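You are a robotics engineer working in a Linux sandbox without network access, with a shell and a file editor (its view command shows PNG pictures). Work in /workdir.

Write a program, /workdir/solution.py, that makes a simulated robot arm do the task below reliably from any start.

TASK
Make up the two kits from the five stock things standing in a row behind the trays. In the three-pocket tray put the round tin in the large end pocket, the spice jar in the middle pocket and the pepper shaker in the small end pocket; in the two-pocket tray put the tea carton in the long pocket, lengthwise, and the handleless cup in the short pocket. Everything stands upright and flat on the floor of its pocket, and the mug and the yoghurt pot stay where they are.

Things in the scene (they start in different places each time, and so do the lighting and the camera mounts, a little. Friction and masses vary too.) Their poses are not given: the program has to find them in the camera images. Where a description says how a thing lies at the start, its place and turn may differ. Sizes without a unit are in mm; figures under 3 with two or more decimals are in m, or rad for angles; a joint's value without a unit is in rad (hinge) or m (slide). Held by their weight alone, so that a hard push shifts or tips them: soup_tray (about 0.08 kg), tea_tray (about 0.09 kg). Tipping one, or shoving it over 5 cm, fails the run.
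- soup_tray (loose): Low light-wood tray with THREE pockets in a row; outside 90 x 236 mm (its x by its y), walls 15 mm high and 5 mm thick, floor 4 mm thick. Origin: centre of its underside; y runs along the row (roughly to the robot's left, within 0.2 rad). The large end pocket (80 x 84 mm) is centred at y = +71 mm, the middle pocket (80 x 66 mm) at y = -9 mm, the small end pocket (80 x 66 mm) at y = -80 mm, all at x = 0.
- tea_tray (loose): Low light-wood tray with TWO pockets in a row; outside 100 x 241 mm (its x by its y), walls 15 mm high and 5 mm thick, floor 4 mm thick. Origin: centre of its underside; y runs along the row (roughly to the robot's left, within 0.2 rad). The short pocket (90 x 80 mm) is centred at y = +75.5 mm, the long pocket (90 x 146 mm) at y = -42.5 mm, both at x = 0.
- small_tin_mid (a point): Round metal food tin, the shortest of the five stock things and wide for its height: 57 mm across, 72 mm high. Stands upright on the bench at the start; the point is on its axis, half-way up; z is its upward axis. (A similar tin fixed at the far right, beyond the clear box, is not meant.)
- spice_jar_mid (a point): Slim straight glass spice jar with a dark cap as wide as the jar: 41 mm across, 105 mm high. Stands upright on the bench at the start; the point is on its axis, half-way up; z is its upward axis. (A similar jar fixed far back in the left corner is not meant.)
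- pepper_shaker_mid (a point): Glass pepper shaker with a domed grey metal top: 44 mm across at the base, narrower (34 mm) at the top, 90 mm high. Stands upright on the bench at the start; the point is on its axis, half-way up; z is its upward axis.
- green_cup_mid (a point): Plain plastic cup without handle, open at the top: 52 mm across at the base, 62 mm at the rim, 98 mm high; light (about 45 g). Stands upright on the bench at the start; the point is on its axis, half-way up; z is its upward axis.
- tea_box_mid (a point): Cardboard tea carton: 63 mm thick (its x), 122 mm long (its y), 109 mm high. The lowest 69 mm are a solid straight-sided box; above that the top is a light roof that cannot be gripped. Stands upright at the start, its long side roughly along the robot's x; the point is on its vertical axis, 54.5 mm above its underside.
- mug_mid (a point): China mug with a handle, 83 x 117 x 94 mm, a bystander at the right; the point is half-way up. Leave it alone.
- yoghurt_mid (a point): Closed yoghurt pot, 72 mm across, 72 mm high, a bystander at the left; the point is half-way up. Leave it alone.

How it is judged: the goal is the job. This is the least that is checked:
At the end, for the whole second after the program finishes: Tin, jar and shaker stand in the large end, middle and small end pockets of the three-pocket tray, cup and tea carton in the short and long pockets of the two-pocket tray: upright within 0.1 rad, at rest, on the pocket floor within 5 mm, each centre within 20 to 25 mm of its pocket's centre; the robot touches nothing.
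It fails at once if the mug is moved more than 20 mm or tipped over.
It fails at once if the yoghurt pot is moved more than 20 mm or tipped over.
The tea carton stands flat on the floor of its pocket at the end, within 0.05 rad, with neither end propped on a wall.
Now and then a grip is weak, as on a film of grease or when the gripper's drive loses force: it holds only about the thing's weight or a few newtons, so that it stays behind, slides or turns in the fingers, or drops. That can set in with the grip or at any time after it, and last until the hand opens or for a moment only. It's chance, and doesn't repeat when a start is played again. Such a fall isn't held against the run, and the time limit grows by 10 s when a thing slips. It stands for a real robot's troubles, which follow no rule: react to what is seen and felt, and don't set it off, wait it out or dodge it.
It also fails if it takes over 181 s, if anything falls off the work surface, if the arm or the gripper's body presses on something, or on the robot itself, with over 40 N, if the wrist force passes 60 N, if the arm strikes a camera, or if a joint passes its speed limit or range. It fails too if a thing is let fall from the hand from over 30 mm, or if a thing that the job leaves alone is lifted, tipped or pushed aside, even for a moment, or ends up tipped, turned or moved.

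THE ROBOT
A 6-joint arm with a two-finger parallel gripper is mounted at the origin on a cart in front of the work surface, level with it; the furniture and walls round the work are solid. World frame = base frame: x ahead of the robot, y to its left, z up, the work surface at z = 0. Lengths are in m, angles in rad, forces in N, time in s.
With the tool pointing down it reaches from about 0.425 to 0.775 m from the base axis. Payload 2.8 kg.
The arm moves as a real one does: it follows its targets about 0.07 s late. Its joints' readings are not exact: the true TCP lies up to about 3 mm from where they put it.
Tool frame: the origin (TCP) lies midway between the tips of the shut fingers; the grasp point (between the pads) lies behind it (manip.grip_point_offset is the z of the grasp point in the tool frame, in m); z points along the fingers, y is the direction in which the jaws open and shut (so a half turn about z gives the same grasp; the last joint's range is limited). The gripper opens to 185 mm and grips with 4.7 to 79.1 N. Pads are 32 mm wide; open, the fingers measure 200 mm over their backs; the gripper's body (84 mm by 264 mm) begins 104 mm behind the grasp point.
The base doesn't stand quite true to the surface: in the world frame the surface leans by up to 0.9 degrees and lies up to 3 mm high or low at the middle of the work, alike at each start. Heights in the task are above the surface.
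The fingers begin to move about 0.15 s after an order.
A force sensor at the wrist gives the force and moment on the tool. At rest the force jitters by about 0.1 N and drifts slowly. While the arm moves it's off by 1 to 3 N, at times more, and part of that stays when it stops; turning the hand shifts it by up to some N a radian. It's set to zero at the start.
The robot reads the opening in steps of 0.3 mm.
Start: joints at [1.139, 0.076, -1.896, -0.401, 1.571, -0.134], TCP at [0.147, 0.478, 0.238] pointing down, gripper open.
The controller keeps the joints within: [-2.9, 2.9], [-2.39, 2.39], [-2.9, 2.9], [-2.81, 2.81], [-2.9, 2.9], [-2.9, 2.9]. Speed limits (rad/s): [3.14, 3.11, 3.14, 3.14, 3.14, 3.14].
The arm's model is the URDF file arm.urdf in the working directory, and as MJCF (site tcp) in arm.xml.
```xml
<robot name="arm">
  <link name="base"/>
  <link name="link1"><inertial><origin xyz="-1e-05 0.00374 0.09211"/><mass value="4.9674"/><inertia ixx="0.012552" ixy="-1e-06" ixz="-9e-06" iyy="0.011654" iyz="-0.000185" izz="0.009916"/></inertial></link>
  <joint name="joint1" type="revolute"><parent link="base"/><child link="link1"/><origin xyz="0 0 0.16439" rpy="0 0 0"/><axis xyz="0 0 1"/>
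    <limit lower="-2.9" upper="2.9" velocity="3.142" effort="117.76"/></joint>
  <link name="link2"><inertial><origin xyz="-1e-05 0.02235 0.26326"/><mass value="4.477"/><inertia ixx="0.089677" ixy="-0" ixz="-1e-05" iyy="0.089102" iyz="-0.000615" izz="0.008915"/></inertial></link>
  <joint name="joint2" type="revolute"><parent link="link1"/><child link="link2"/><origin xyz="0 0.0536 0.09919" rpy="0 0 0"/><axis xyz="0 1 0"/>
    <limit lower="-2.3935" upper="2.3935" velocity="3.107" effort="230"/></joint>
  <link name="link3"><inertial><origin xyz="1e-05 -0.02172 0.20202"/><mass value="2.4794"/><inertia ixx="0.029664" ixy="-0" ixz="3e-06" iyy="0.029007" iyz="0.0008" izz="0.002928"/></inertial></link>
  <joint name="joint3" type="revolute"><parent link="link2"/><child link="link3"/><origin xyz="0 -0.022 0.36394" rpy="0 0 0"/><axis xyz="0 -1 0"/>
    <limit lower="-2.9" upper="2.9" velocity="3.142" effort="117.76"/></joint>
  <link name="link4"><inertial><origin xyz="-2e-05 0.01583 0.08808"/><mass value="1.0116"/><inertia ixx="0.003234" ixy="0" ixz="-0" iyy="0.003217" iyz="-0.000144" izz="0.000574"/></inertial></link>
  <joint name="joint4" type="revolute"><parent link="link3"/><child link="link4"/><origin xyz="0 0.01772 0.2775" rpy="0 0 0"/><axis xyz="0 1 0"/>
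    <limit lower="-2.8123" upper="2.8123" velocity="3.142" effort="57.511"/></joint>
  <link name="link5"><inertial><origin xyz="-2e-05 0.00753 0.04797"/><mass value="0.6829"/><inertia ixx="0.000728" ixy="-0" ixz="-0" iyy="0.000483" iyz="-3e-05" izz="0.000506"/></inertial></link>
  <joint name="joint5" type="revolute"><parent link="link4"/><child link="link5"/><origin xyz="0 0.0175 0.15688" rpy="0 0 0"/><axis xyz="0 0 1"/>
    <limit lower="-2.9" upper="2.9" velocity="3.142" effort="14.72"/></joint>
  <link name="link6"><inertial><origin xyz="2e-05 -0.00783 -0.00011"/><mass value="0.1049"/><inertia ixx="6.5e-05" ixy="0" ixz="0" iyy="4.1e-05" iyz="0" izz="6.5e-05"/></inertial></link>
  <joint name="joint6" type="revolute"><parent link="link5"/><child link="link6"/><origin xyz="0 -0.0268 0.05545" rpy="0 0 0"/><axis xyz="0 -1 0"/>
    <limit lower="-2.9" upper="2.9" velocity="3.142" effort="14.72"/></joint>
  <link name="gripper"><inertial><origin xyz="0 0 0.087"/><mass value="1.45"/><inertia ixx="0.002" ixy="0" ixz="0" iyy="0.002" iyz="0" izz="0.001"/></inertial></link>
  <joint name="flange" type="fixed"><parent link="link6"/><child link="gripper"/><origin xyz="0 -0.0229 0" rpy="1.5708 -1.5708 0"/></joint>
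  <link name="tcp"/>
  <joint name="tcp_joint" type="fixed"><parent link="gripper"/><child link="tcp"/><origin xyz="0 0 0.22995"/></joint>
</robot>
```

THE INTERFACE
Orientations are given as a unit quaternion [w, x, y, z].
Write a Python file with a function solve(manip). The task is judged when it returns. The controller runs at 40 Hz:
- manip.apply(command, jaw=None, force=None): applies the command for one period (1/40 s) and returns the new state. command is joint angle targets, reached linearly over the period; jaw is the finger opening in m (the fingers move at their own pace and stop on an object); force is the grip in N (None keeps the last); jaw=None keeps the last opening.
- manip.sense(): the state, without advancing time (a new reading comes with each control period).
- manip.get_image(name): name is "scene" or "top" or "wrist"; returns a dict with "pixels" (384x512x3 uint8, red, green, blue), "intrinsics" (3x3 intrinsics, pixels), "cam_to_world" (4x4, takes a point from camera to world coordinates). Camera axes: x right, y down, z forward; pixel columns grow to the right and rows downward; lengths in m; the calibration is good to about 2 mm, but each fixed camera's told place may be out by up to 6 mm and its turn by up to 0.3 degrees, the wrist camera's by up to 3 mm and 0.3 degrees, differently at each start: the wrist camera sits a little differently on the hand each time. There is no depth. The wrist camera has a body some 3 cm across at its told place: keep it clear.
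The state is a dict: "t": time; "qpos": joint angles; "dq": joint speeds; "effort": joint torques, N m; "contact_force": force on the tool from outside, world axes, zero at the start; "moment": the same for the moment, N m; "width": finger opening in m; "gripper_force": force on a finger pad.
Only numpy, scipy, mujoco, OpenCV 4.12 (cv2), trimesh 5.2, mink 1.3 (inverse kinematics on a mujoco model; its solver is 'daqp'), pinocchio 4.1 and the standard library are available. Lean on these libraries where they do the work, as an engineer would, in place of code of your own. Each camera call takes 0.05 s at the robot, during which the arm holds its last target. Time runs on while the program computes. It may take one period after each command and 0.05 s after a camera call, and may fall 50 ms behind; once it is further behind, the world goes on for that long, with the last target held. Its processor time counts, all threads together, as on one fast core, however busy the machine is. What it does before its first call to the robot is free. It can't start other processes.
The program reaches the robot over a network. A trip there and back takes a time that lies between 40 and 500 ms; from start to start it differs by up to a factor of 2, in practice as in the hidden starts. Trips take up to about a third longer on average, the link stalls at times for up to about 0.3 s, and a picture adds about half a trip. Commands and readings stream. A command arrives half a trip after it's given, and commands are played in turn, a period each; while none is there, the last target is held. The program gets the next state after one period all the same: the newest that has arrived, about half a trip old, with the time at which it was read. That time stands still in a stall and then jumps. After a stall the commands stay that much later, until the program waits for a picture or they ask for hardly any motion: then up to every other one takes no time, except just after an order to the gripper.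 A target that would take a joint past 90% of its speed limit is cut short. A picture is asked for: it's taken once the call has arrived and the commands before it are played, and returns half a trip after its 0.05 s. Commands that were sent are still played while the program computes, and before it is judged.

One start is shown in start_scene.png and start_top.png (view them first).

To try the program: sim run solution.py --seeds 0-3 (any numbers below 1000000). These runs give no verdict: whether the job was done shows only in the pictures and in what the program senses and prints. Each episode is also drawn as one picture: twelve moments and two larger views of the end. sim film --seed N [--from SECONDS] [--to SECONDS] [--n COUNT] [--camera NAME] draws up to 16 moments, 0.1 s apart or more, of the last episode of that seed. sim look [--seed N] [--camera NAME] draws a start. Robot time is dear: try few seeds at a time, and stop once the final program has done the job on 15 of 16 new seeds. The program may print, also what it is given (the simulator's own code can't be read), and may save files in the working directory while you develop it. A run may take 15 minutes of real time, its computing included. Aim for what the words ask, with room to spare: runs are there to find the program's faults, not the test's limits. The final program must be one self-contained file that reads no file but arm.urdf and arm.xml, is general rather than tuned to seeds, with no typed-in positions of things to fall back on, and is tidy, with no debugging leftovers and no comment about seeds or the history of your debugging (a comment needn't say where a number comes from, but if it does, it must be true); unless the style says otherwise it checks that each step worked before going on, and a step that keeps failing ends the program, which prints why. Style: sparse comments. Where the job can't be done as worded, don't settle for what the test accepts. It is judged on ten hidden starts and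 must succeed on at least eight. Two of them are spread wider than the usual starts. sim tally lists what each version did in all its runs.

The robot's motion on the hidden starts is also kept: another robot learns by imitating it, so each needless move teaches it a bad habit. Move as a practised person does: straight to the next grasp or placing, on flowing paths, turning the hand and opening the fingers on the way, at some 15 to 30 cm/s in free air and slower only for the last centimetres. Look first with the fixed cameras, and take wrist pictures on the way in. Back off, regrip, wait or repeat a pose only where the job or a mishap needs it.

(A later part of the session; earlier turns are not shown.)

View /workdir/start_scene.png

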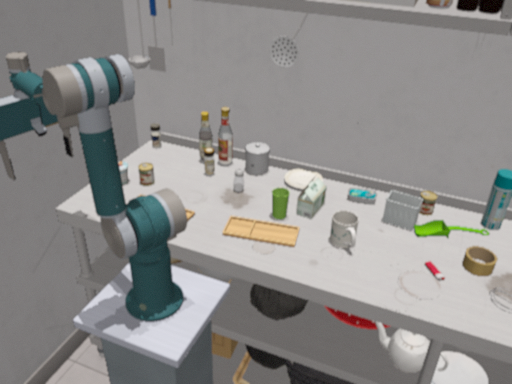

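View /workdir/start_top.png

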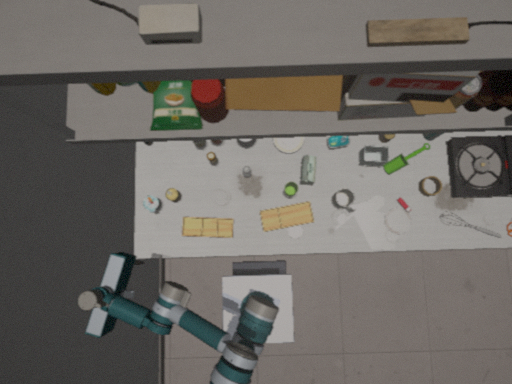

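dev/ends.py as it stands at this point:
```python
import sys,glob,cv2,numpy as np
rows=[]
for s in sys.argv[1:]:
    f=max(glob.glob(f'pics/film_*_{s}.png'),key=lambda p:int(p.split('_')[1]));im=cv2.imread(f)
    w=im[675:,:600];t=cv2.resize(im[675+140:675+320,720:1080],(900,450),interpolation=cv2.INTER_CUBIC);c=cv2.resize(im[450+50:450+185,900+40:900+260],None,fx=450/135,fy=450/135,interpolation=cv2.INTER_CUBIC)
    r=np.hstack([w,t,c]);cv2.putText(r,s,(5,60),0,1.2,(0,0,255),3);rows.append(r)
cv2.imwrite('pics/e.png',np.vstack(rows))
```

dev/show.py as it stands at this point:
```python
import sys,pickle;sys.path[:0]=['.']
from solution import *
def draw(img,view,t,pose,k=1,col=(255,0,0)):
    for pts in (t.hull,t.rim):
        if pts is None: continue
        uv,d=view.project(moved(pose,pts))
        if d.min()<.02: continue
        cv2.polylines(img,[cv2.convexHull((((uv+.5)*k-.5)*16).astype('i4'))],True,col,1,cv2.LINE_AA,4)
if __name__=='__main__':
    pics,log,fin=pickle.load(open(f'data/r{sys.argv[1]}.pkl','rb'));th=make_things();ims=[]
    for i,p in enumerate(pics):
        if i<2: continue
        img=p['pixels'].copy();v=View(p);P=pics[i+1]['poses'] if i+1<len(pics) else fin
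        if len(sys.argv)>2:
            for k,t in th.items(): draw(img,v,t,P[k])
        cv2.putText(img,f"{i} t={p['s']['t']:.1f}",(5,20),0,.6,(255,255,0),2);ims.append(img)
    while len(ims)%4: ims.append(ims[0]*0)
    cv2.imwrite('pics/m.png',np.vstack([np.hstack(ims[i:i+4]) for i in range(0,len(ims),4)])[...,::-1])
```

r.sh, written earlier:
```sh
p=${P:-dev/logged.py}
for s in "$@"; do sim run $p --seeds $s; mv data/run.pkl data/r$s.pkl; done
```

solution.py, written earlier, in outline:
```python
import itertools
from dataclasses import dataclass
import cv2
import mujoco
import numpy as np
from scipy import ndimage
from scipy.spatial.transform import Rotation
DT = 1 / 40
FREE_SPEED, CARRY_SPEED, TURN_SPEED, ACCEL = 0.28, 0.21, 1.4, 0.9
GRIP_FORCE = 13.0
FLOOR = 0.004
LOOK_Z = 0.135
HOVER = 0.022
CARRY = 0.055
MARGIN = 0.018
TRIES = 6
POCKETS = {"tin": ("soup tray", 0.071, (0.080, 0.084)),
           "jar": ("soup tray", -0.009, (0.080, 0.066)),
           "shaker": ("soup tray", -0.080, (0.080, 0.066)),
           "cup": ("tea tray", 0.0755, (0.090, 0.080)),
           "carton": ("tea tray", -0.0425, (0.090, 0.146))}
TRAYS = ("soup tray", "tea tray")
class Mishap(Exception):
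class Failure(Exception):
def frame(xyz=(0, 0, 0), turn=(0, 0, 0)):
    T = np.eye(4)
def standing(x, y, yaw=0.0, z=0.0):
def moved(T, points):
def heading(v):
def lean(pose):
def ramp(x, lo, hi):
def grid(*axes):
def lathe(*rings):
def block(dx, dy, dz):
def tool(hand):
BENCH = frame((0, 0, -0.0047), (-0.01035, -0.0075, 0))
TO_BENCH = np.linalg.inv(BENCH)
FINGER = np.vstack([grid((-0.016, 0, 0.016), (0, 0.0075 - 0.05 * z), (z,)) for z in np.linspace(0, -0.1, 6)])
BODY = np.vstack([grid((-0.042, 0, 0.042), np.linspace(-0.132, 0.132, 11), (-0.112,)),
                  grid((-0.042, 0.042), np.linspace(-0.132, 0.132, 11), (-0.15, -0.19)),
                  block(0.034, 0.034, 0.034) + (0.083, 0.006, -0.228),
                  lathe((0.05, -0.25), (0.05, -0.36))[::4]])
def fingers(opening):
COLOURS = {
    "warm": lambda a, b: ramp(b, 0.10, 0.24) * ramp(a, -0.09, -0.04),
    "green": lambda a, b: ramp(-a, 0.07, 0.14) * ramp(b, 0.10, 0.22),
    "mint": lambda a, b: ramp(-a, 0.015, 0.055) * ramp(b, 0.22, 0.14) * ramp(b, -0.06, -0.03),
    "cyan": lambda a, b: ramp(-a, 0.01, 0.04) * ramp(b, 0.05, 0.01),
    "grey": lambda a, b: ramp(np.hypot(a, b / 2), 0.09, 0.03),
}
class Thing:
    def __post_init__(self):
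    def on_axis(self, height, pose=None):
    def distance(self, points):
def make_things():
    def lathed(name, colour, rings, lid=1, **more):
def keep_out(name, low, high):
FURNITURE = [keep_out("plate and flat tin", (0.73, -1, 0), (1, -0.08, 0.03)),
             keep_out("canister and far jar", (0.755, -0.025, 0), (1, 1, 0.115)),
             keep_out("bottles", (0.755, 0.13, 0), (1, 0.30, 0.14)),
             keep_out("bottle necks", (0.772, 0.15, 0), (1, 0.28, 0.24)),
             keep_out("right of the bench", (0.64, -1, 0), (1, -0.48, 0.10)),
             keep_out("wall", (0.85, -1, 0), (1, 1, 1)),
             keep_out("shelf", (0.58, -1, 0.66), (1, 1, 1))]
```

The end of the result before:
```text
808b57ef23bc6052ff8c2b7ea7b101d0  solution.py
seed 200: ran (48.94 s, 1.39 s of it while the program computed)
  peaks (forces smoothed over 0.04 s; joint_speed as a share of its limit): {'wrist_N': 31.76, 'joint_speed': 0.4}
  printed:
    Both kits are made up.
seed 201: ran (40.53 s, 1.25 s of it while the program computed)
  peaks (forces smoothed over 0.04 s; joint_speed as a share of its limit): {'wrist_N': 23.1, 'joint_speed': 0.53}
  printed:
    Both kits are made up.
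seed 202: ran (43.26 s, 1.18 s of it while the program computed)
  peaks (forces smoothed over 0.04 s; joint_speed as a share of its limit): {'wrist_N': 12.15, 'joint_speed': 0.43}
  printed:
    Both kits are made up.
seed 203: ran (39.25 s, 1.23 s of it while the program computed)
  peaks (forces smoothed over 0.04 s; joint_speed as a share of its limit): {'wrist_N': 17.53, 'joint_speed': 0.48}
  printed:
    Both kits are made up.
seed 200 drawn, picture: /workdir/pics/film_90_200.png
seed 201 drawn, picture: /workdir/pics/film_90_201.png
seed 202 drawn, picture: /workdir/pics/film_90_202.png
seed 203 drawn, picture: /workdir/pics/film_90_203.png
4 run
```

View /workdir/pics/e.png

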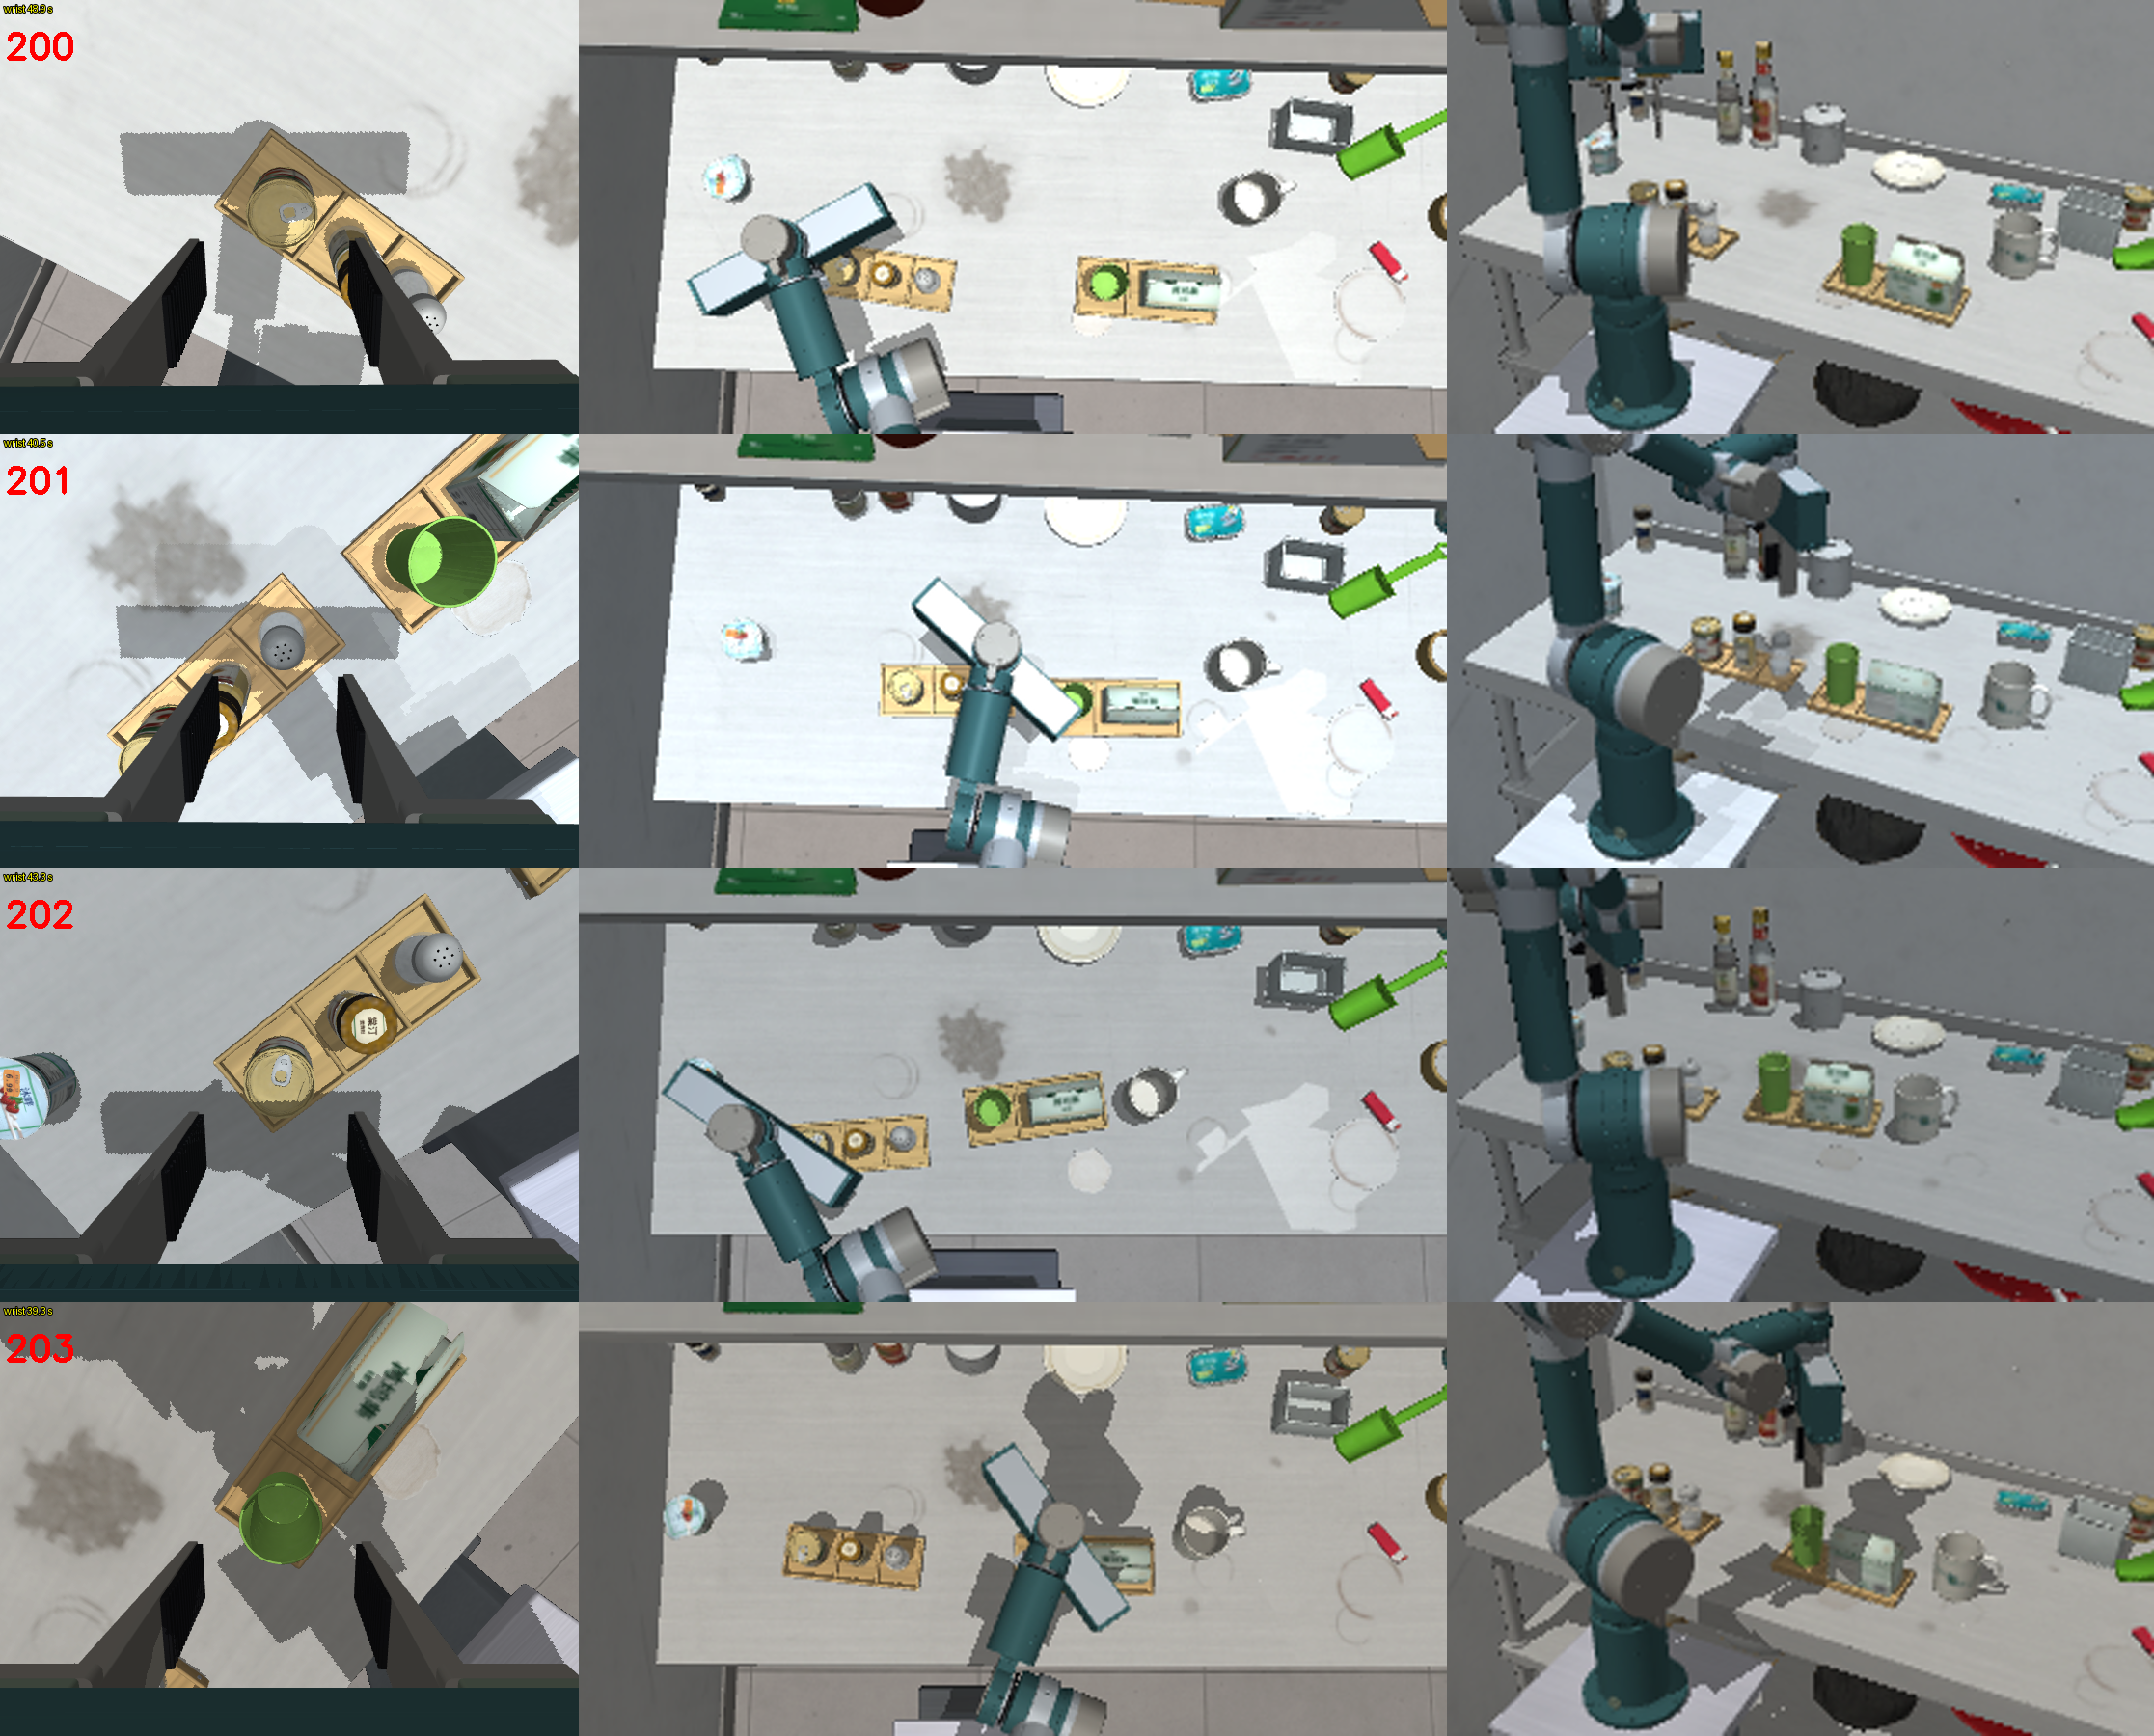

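```bash
cd /workdir && export OMP_NUM_THREADS=1 && cp pics/film_90_200.png pics/keep200.png && sh dev/r.sh 200 && python - <<'E'
import pickle,numpy as np
p,log,f=pickle.load(open('data/r200.pkl','rb'))
print([(round(s['t'],2),s['contact_force'].round(0).tolist()) for q,j,s in log if np.linalg.norm(s['contact_force'])>11][::3])
E
```

View /workdir/pics/keep200.png

```text
seed 200: ran (44.72 s, 1.18 s of it while the program computed)
  peaks (forces smoothed over 0.04 s; joint_speed as a share of its limit): {'wrist_N': 13.29, 'joint_speed': 0.4}
  printed:
      fit_in_hand 7.3 cpu 0.02 ('jar', False, [[0.0, 0.0, 0.0], [-0.001, -0.0, -0.0]])
      set_down 8.6 cpu 0.05 -0.1
      fit_in_hand 14.5 cpu 0.02 ('cup', False, [[-0.0, -0.0, -0.0], [-0.004, -0.001, -0.0]])
      set_down 15.7 cpu 0.05 0.0
      fit_in_hand 21.8 cpu 0.02 ('shaker', False, [[-0.0, 0.0, -0.0], [-0.006, 0.001, 0.0]])
      set_down 23.0 cpu 0.05 -0.5
      fit_in_hand 30.6 cpu 0.02 ('carton', False, [[0.0, 0.0, 0.0], [-0.001, 0.0, -0.0]])
      set_down 31.7 cpu 0.05 0.2
      fit_in_hand 40.2 cpu 0.02 ('tin', False, [[-0.0, -0.0, 0.0], [-0.001, 0.0, -0.0]])
      set_down 41.4 cpu 0.05 -0.5
      unconfirmed 42.9 cpu 0.17 []
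    Both kits are made up.
seed 200 drawn, picture: /workdir/pics/film_91_200.png
1 run
[(8.4, [-2.0, 0.0, 11.0]), (15.55, [-2.0, 2.0, 13.0]), (15.63, [-2.0, 2.0, 12.0]), (15.7, [-2.0, 2.0, 12.0]), (15.78, [-2.0, 2.0, 12.0]), (22.86, [-3.0, 1.0, 11.0]), (31.58, [-2.0, 2.0, 11.0]), (31.66, [-2.0, 3.0, 13.0]), (31.72, [-2.0, 3.0, 13.0]), (31.8, [-2.0, 3.0, 13.0])]
```

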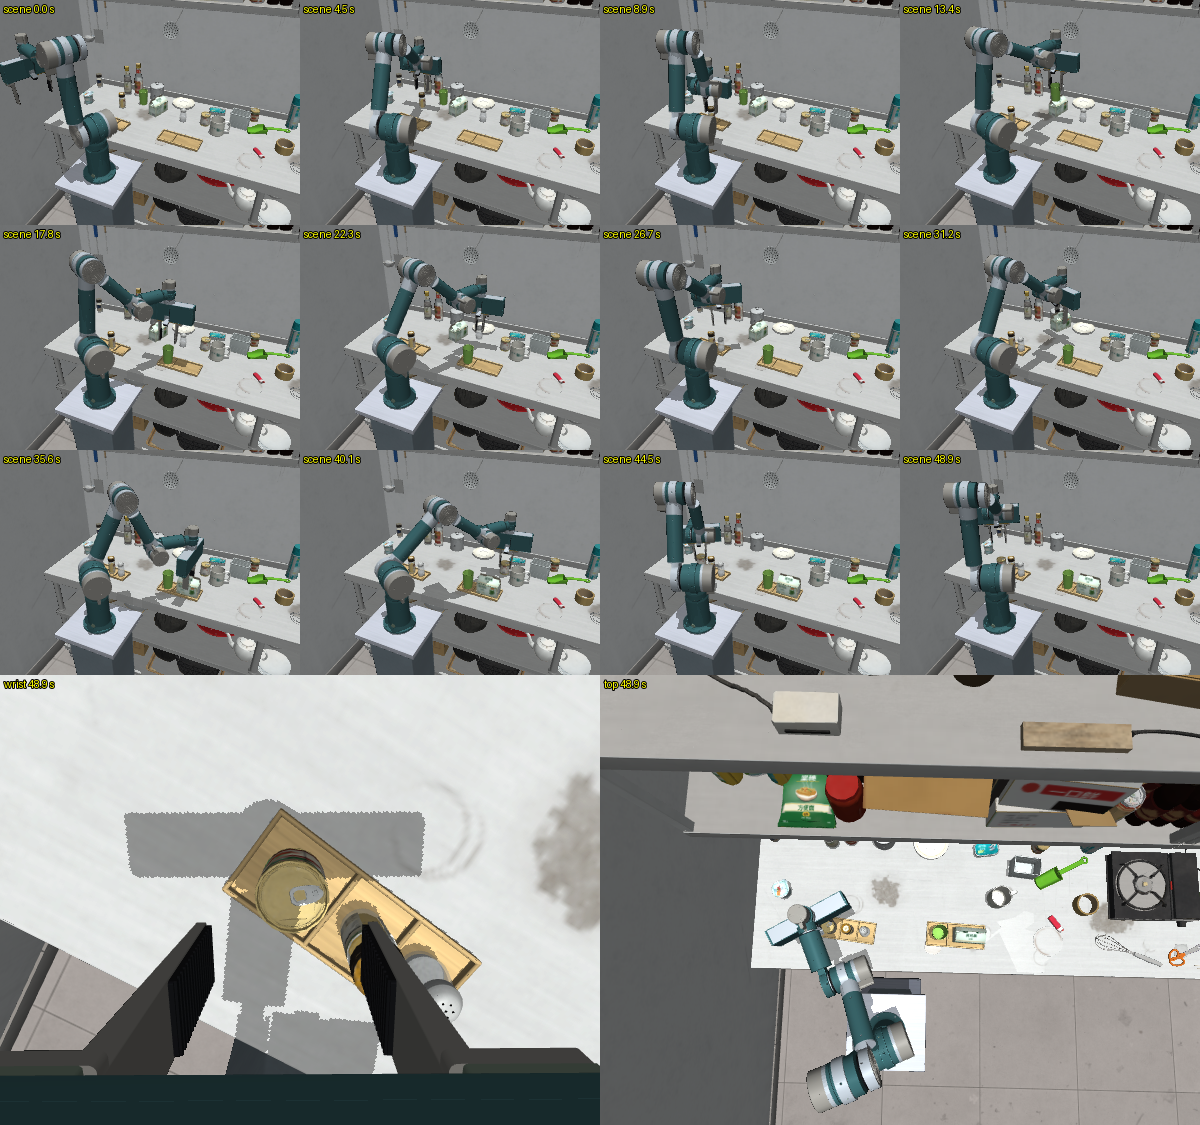

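```bash
cd /workdir && sim run solution.py --seeds 204-207 && python dev/ends.py 204 205 206 207
```

View /workdir/pics/e.png

```text
seed 204: ran (53.18 s, 2.17 s of it while the program computed)
  peaks (forces smoothed over 0.04 s; joint_speed as a share of its limit): {'wrist_N': 13.01, 'joint_speed': 0.6}
  printed:
    The tin: it slipped out of the fingers.
    Both kits are made up.
seed 205: ran (58.32 s, 2.83 s of it while the program computed)
  peaks (forces smoothed over 0.04 s; joint_speed as a share of its limit): {'wrist_N': 12.08, 'joint_speed': 0.41}
  printed:
    The shaker: it is not where it was expected.
    The tin: it slipped out of the fingers.
    Both kits are made up.
seed 206: ran (56.32 s, 2.82 s of it while the program computed)
  peaks (forces smoothed over 0.04 s; joint_speed as a share of its limit): {'wrist_N': 13.06, 'joint_speed': 0.56}
  printed:
    The shaker: it slipped out of the fingers.
    The shaker: it slipped out of the fingers.
    Both kits are made up.
seed 207: ran (40.34 s, 1.31 s of it while the program computed)
  peaks (forces smoothed over 0.04 s; joint_speed as a share of its limit): {'wrist_N': 14.25, 'joint_speed': 0.58}
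  printed:
    Both kits are made up.
seed 204 drawn, picture: /workdir/pics/film_95_204.png
seed 205 drawn, picture: /workdir/pics/film_95_205.png
seed 206 drawn, picture: /workdir/pics/film_95_206.png
seed 207 drawn, picture: /workdir/pics/film_95_207.png
4 run
```

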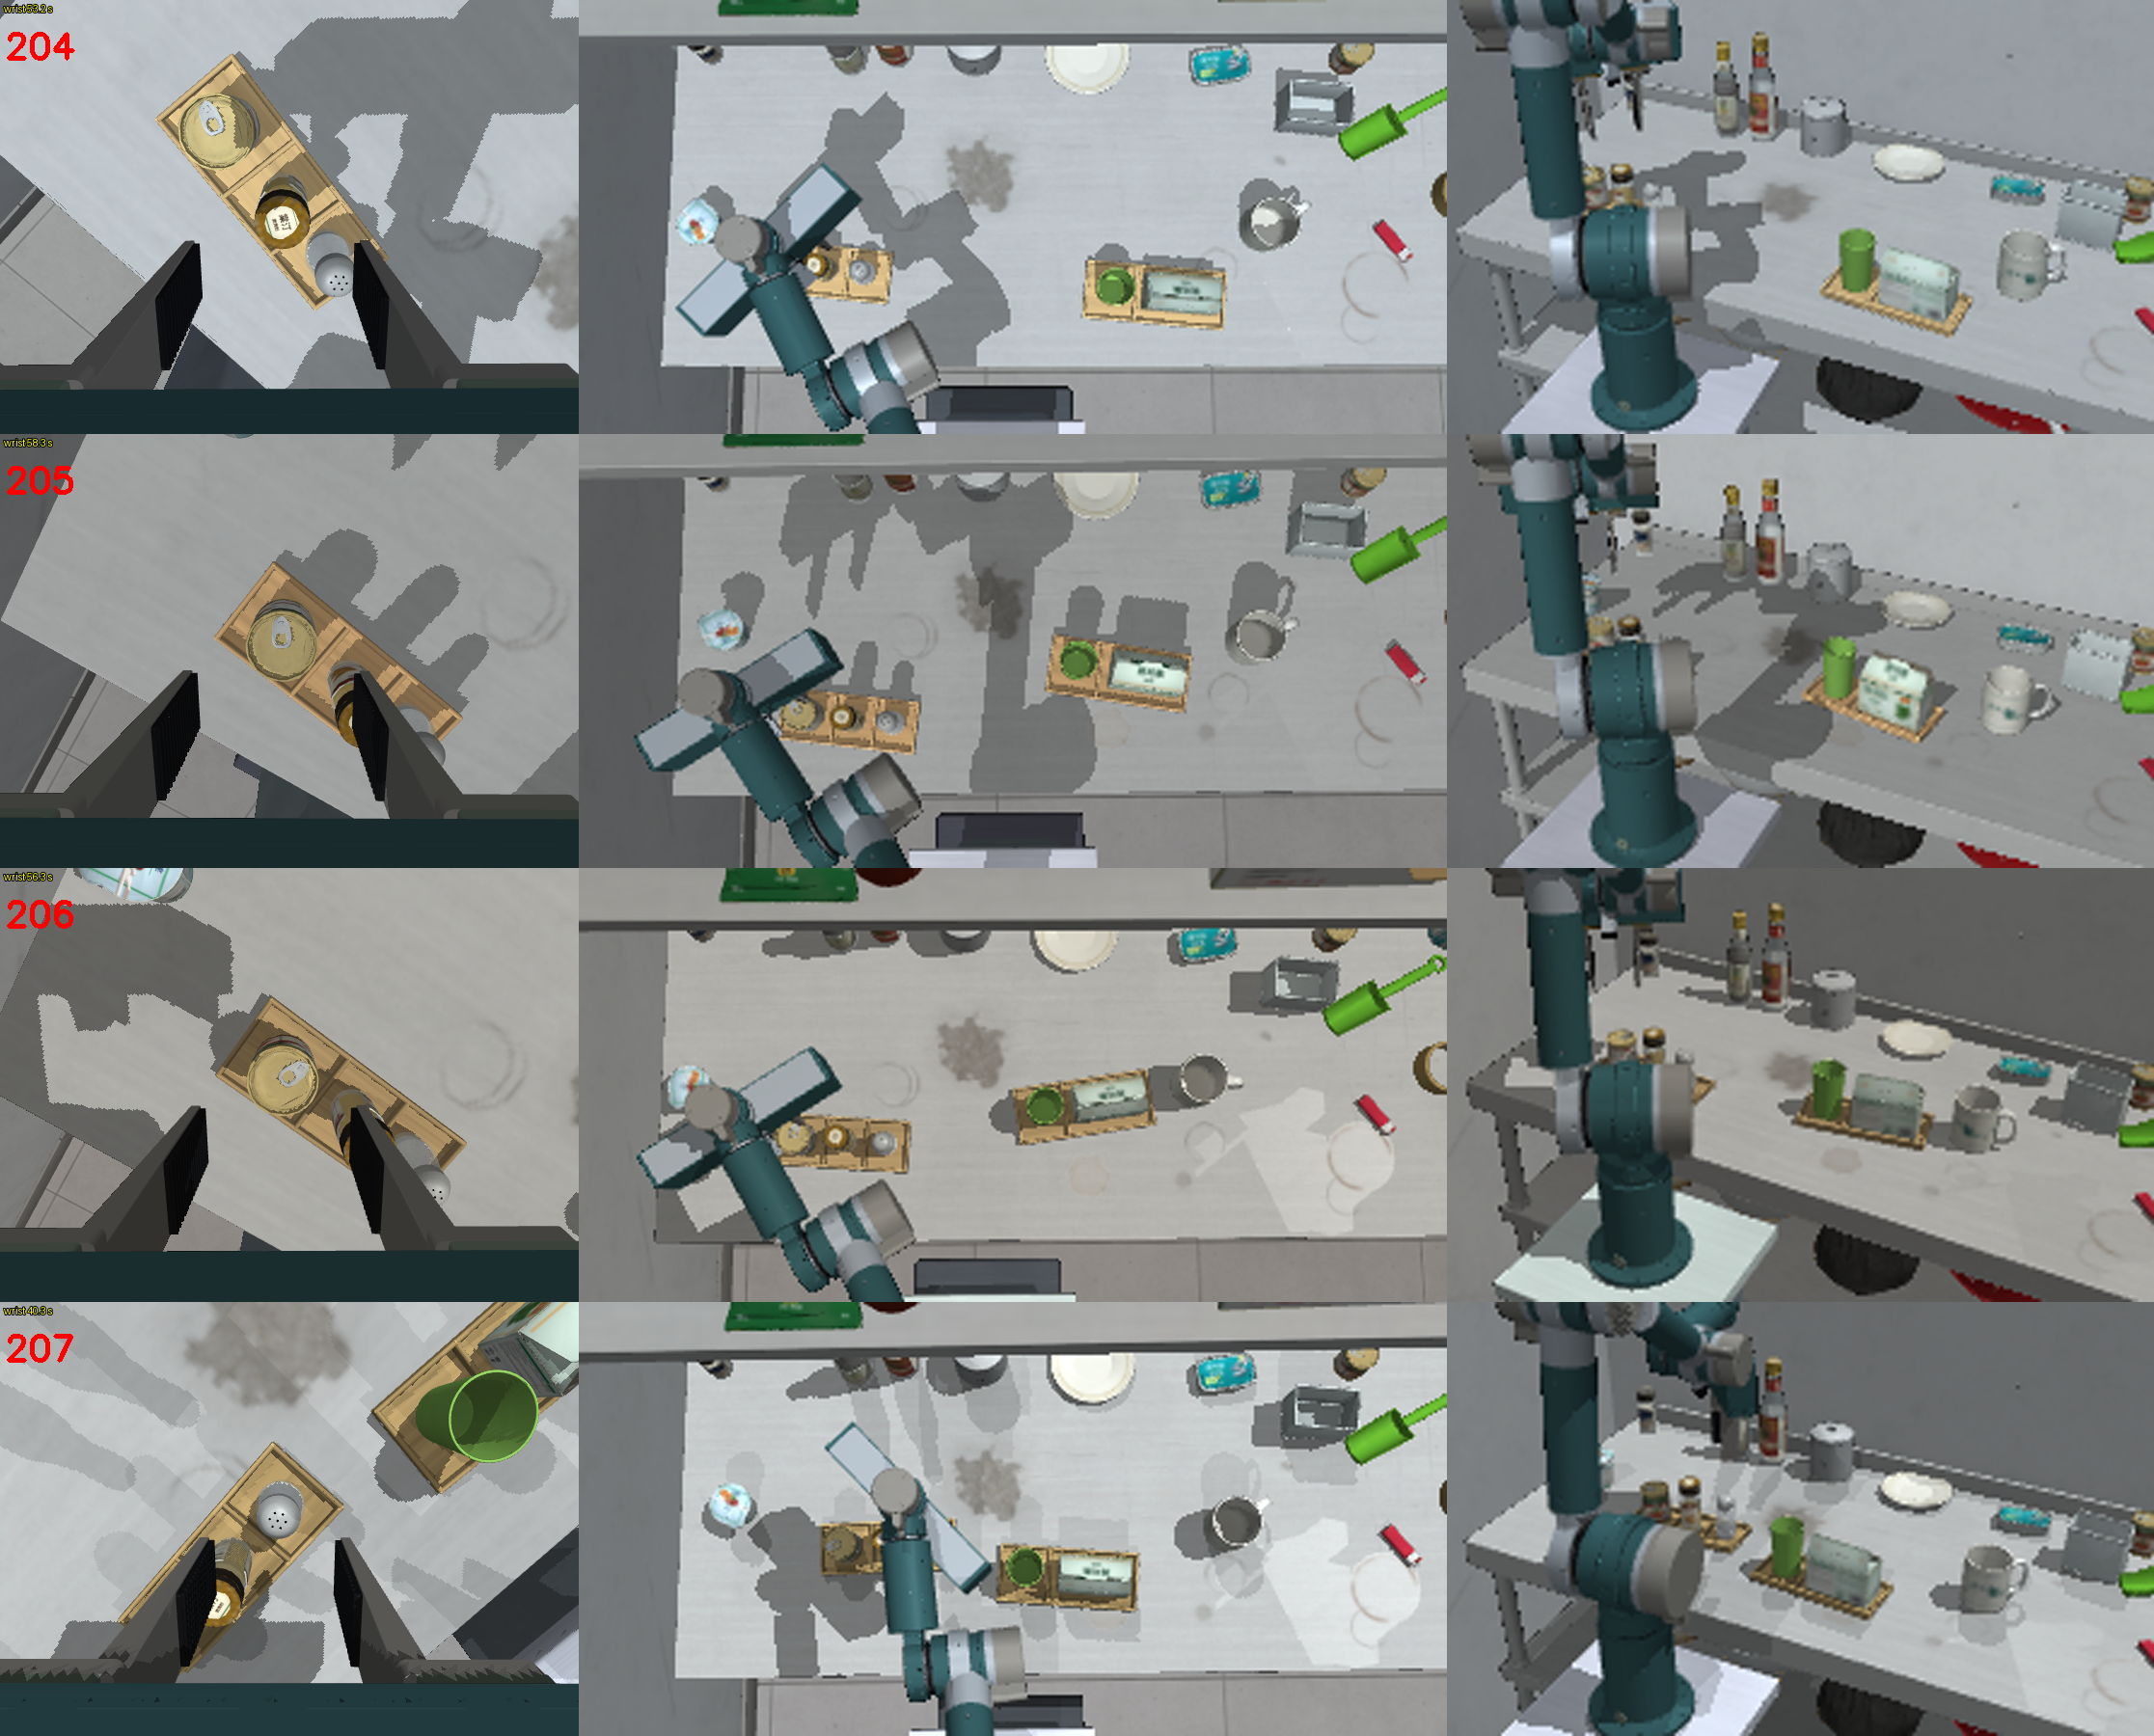

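```bash
cd /workdir && sim tally | tail -4
```

View /workdir/pics/film_95_206.png

View /workdir/pics/film_95_205.png

```text
version 7, dev/drop.py: 3 runs, on seeds 7-8; peak wrist force 53 N, highest fall 61 mm, largest shift of a thing to be left alone 0 mm
version 8, solution.py: 4 runs, on seeds 100-103; peak wrist force 15 N, highest fall 0 mm, largest shift of a thing to be left alone 0 mm
version 9, dev/logged.py: 2 runs, on seeds 100,200; peak wrist force 13 N, highest fall 0 mm, largest shift of a thing to be left alone 0 mm
version 10, solution.py as it stands: 8 runs, on seeds 200-207; peak wrist force 32 N, highest fall 0 mm, largest shift of a thing to be left alone 0 mm
```

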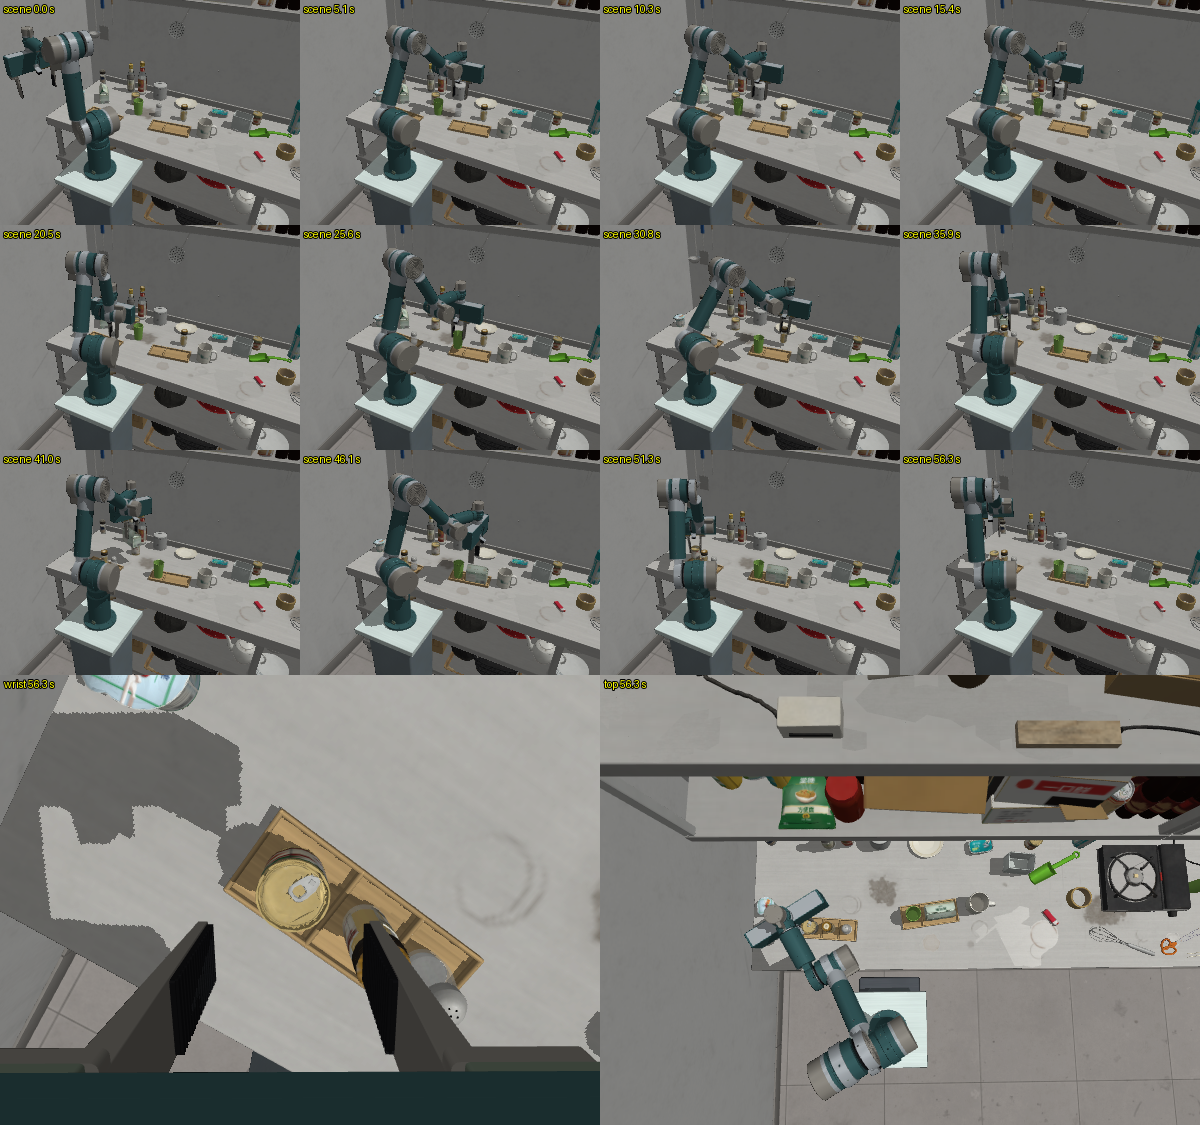

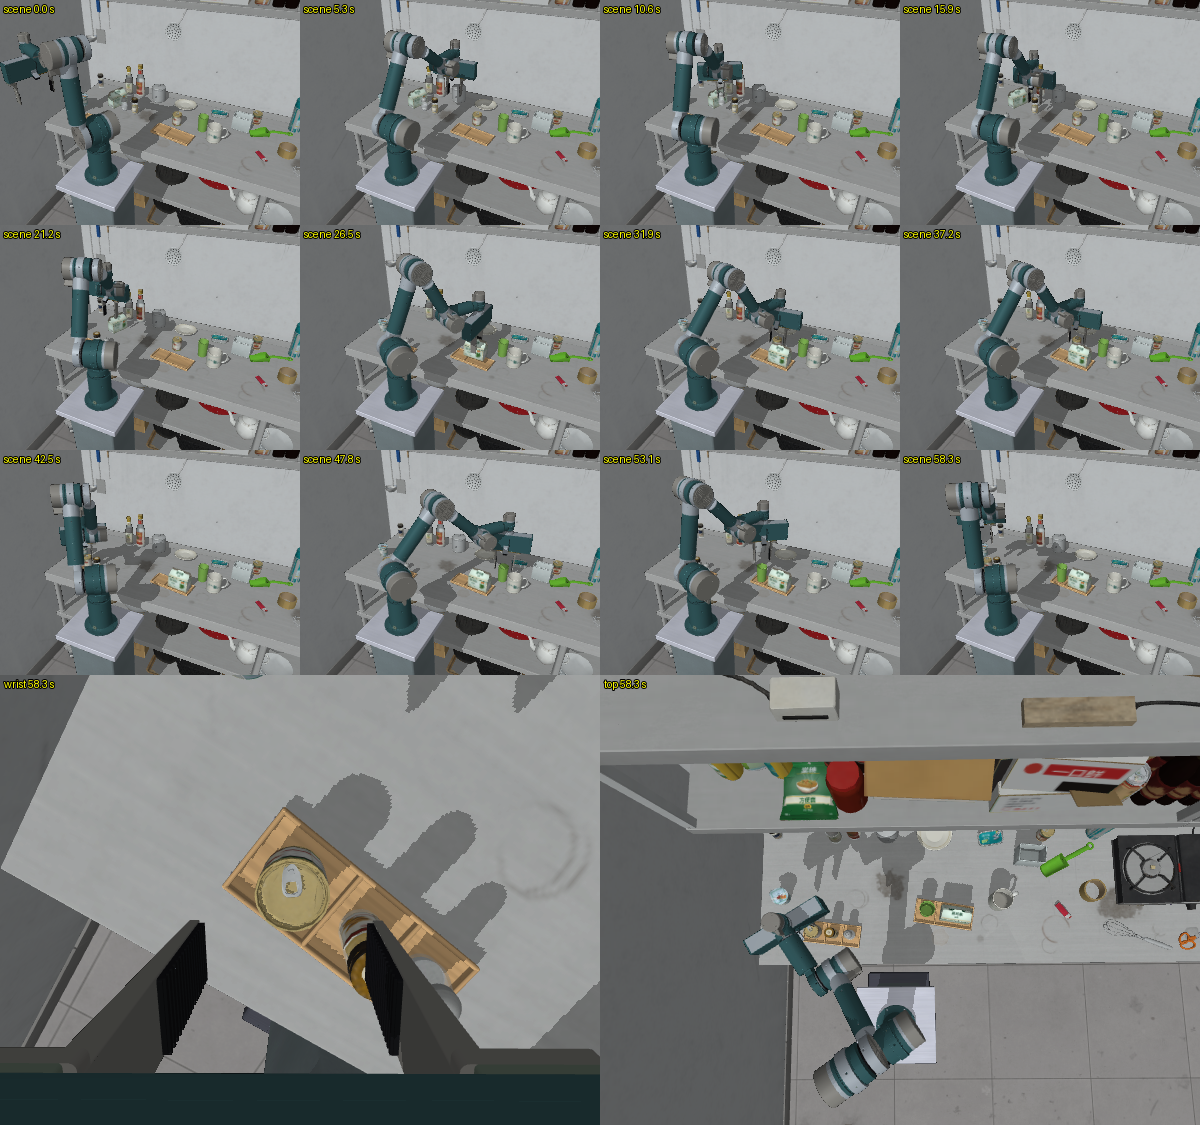

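```bash
cd /workdir && export OMP_NUM_THREADS=1 && md5sum solution.py && sh dev/r.sh 205 206
```

```text
808b57ef23bc6052ff8c2b7ea7b101d0  solution.py
seed 205: ran (52.89 s, 1.81 s of it while the program computed)
  peaks (forces smoothed over 0.04 s; joint_speed as a share of its limit): {'wrist_N': 16.93, 'joint_speed': 0.41}
  printed:
    The shaker: it is not where it was expected.
      find_lost 6.0 cpu 0.38 ('shaker', np.False_, [[0.0, 0.0, 1.0], [0.583, 0.19, 0.0]], 0.6)
      find_lost 7.9 cpu 0.06 ('shaker', np.False_, [[0.0, 0.0, 1.0], [0.581, 0.188, 0.0]], 0.68)
      fit_in_hand 11.5 cpu 0.01 ('shaker', False, [[-0.0, -0.0, -0.0], [-0.004, 0.002, 0.0]])
      set_down 12.7 cpu 0.03 0.6
      fit_in_hand 18.3 cpu 0.01 ('jar', False, [[0.0, -0.0, -0.0], [-0.003, 0.0, 0.0]])
      set_down 19.2 cpu 0.02 2.5
      fit_in_hand 26.4 cpu 0.02 ('carton', False, [[-0.0, -0.0, 0.0], [-0.001, 0.001, 0.0]])
      set_down 27.6 cpu 0.02 0.2
      fit_in_hand 36.1 cpu 0.01 ('tin', False, [[0.0, -0.0, -0.0], [-0.001, -0.001, 0.0]])
      set_down 37.4 cpu 0.04 -0.1
      fit_in_hand 45.7 cpu 0.01 ('cup', False, [[0.0, 0.0, -0.0], [-0.001, -0.001, 0.0]])
      set_down 46.9 cpu 0.03 -0.4
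      unconfirmed 48.3 cpu 0.17 ['tin']
      find_lost 51.4 cpu 0.05 ('tin', np.True_, [[0.0, 0.0, 1.0], [0.381, 0.336, 0.004]], 0.86)
    Both kits are made up.
seed 205 drawn, picture: /workdir/pics/film_96_205.png
1 run
seed 206: ran (49.03 s, 2.13 s of it while the program computed)
  peaks (forces smoothed over 0.04 s; joint_speed as a share of its limit): {'wrist_N': 12.33, 'joint_speed': 0.54}
  printed:
      fit_in_hand 8.4 cpu 0.01 ('shaker', False, [[-0.0, -0.0, 0.0], [-0.002, 0.001, -0.0]])
      set_down 9.6 cpu 0.04 -0.2
      fit_in_hand 13.8 cpu 0.01 ('cup', False, [[-0.0, -0.0, 0.0], [-0.004, -0.001, 0.0]])
      set_down 15.0 cpu 0.04 -0.0
    The jar: it slipped out of the fingers.
      find_lost 19.4 cpu 0.58 ('jar', np.False_, [[0.0, 0.0, 1.0], [0.603, -0.216, 0.0]], 0.81)
      find_lost 21.1 cpu 0.26 ('jar', np.False_, [[0.0, 0.0, 1.0], [0.604, -0.216, 0.0]], 0.84)
      fit_in_hand 26.9 cpu 0.02 ('jar', False, [[-0.0, 0.0, -0.0], [-0.003, -0.0, 0.0]])
      set_down 28.1 cpu 0.04 -0.3
      fit_in_hand 36.2 cpu 0.02 ('carton', False, [[0.0, 0.0, -0.0], [0.0, 0.0, 0.0]])
      set_down 37.4 cpu 0.04 0.2
      fit_in_hand 44.2 cpu 0.01 ('tin', False, [[0.0, -0.0, 0.0], [-0.001, 0.001, -0.0]])
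      set_down 45.4 cpu 0.05 -0.0
      unconfirmed 46.9 cpu 0.21 []
    Both kits are made up.
seed 206 drawn, picture: /workdir/pics/film_97_206.png
1 run
```

```bash
cd /workdir && export OMP_NUM_THREADS=1 && cat > dev/t14.py <<'E'
import sys,pickle;sys.path[:0]=['.','dev']
import solution as S
from solution import *
from show import draw
pics,log,fin=pickle.load(open('data/r205.pkl','rb'))
print([(p['name'],round(p['s']['t'],1)) for p in pics])
_s=S.search
def spy(views,thing,rests,area,step,others=(),count=1):
    r=_s(views,thing,rests,area,step,others,count)
    if thing.name=='shaker':
        for p,c in r: print(p[:2,3].round(3),round(float(c),2),[round(float(refine(v,thing,p,.008,.004)[1]),2) for v in views])
        G.extend(r)
    return r
G=[];S.search=spy
th=make_things();survey(th,View(pics[0]),View(pics[1]));ims=[]
def crop(p,c,items):
    v=View(p);im=cv2.resize(p['pixels'],None,fx=5,fy=5,interpolation=cv2.INTER_CUBIC)
    for t,q in items: draw(im,v,t,q,5)
    c=(v.project(np.array([c]))[0][0]*5).astype(int)+400;return np.pad(im,((400,400),(400,400),(0,0)))[c[1]-250:c[1]+250,c[0]-380:c[0]+380]
for p in pics[:2]: ims.append(crop(p,(.62,.12,.05),[(th['shaker'],q) for q,_ in G]))
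for p in [p for p in pics[2:] if p['name']!='wrist']:
    v=View(p)
    for k,q in p['poses'].items(): th[k].pose=q
    t=th['tin'];a=refine(v,t,t.pose,.009,least=.6);v.discount([th[k] for k in TRAYS]);b=refine(v,t,t.pose,.009,least=.6)
    print(p['name'],[(round(float(x[1]),2),((x[0]-t.pose)[:2,3]*1e3).round(1)) for x in(a,b)])
    ims.append(crop(p,t.pose[:3,3],[(t,t.pose)]))
cv2.imwrite('pics/y.png',np.vstack([np.hstack(ims[:2]),np.hstack(ims[2:4])])[...,::-1])
E
python dev/t14.py
```

View /workdir/pics/y.png

```text
[('top', 0.2), ('scene', 0.5), ('wrist', 4.9), ('wrist', 6.0), ('wrist', 7.9), ('wrist', 11.5), ('wrist', 14.7), ('wrist', 18.3), ('wrist', 21.3), ('wrist', 26.4), ('wrist', 30.1), ('wrist', 36.1), ('wrist', 41.3), ('wrist', 45.7), ('wrist', 48.3), ('top', 48.6), ('scene', 48.9), ('wrist', 51.4)]
[ 0.624 -0.008] 1.04 [0.67, 0.39]
[ 0.628 -0.152] 0.98 [0.47, 0.52]
[ 0.476 -0.06 ] 0.94 [0.38, 0.57]
top [(0.42, array([14.2, -1.1])), (0.37, array([-2.3, -6.4]))]
scene [(0.05, array([ 6.7, -0.8])), (0.46, array([ 3.8, -6. ]))]
```

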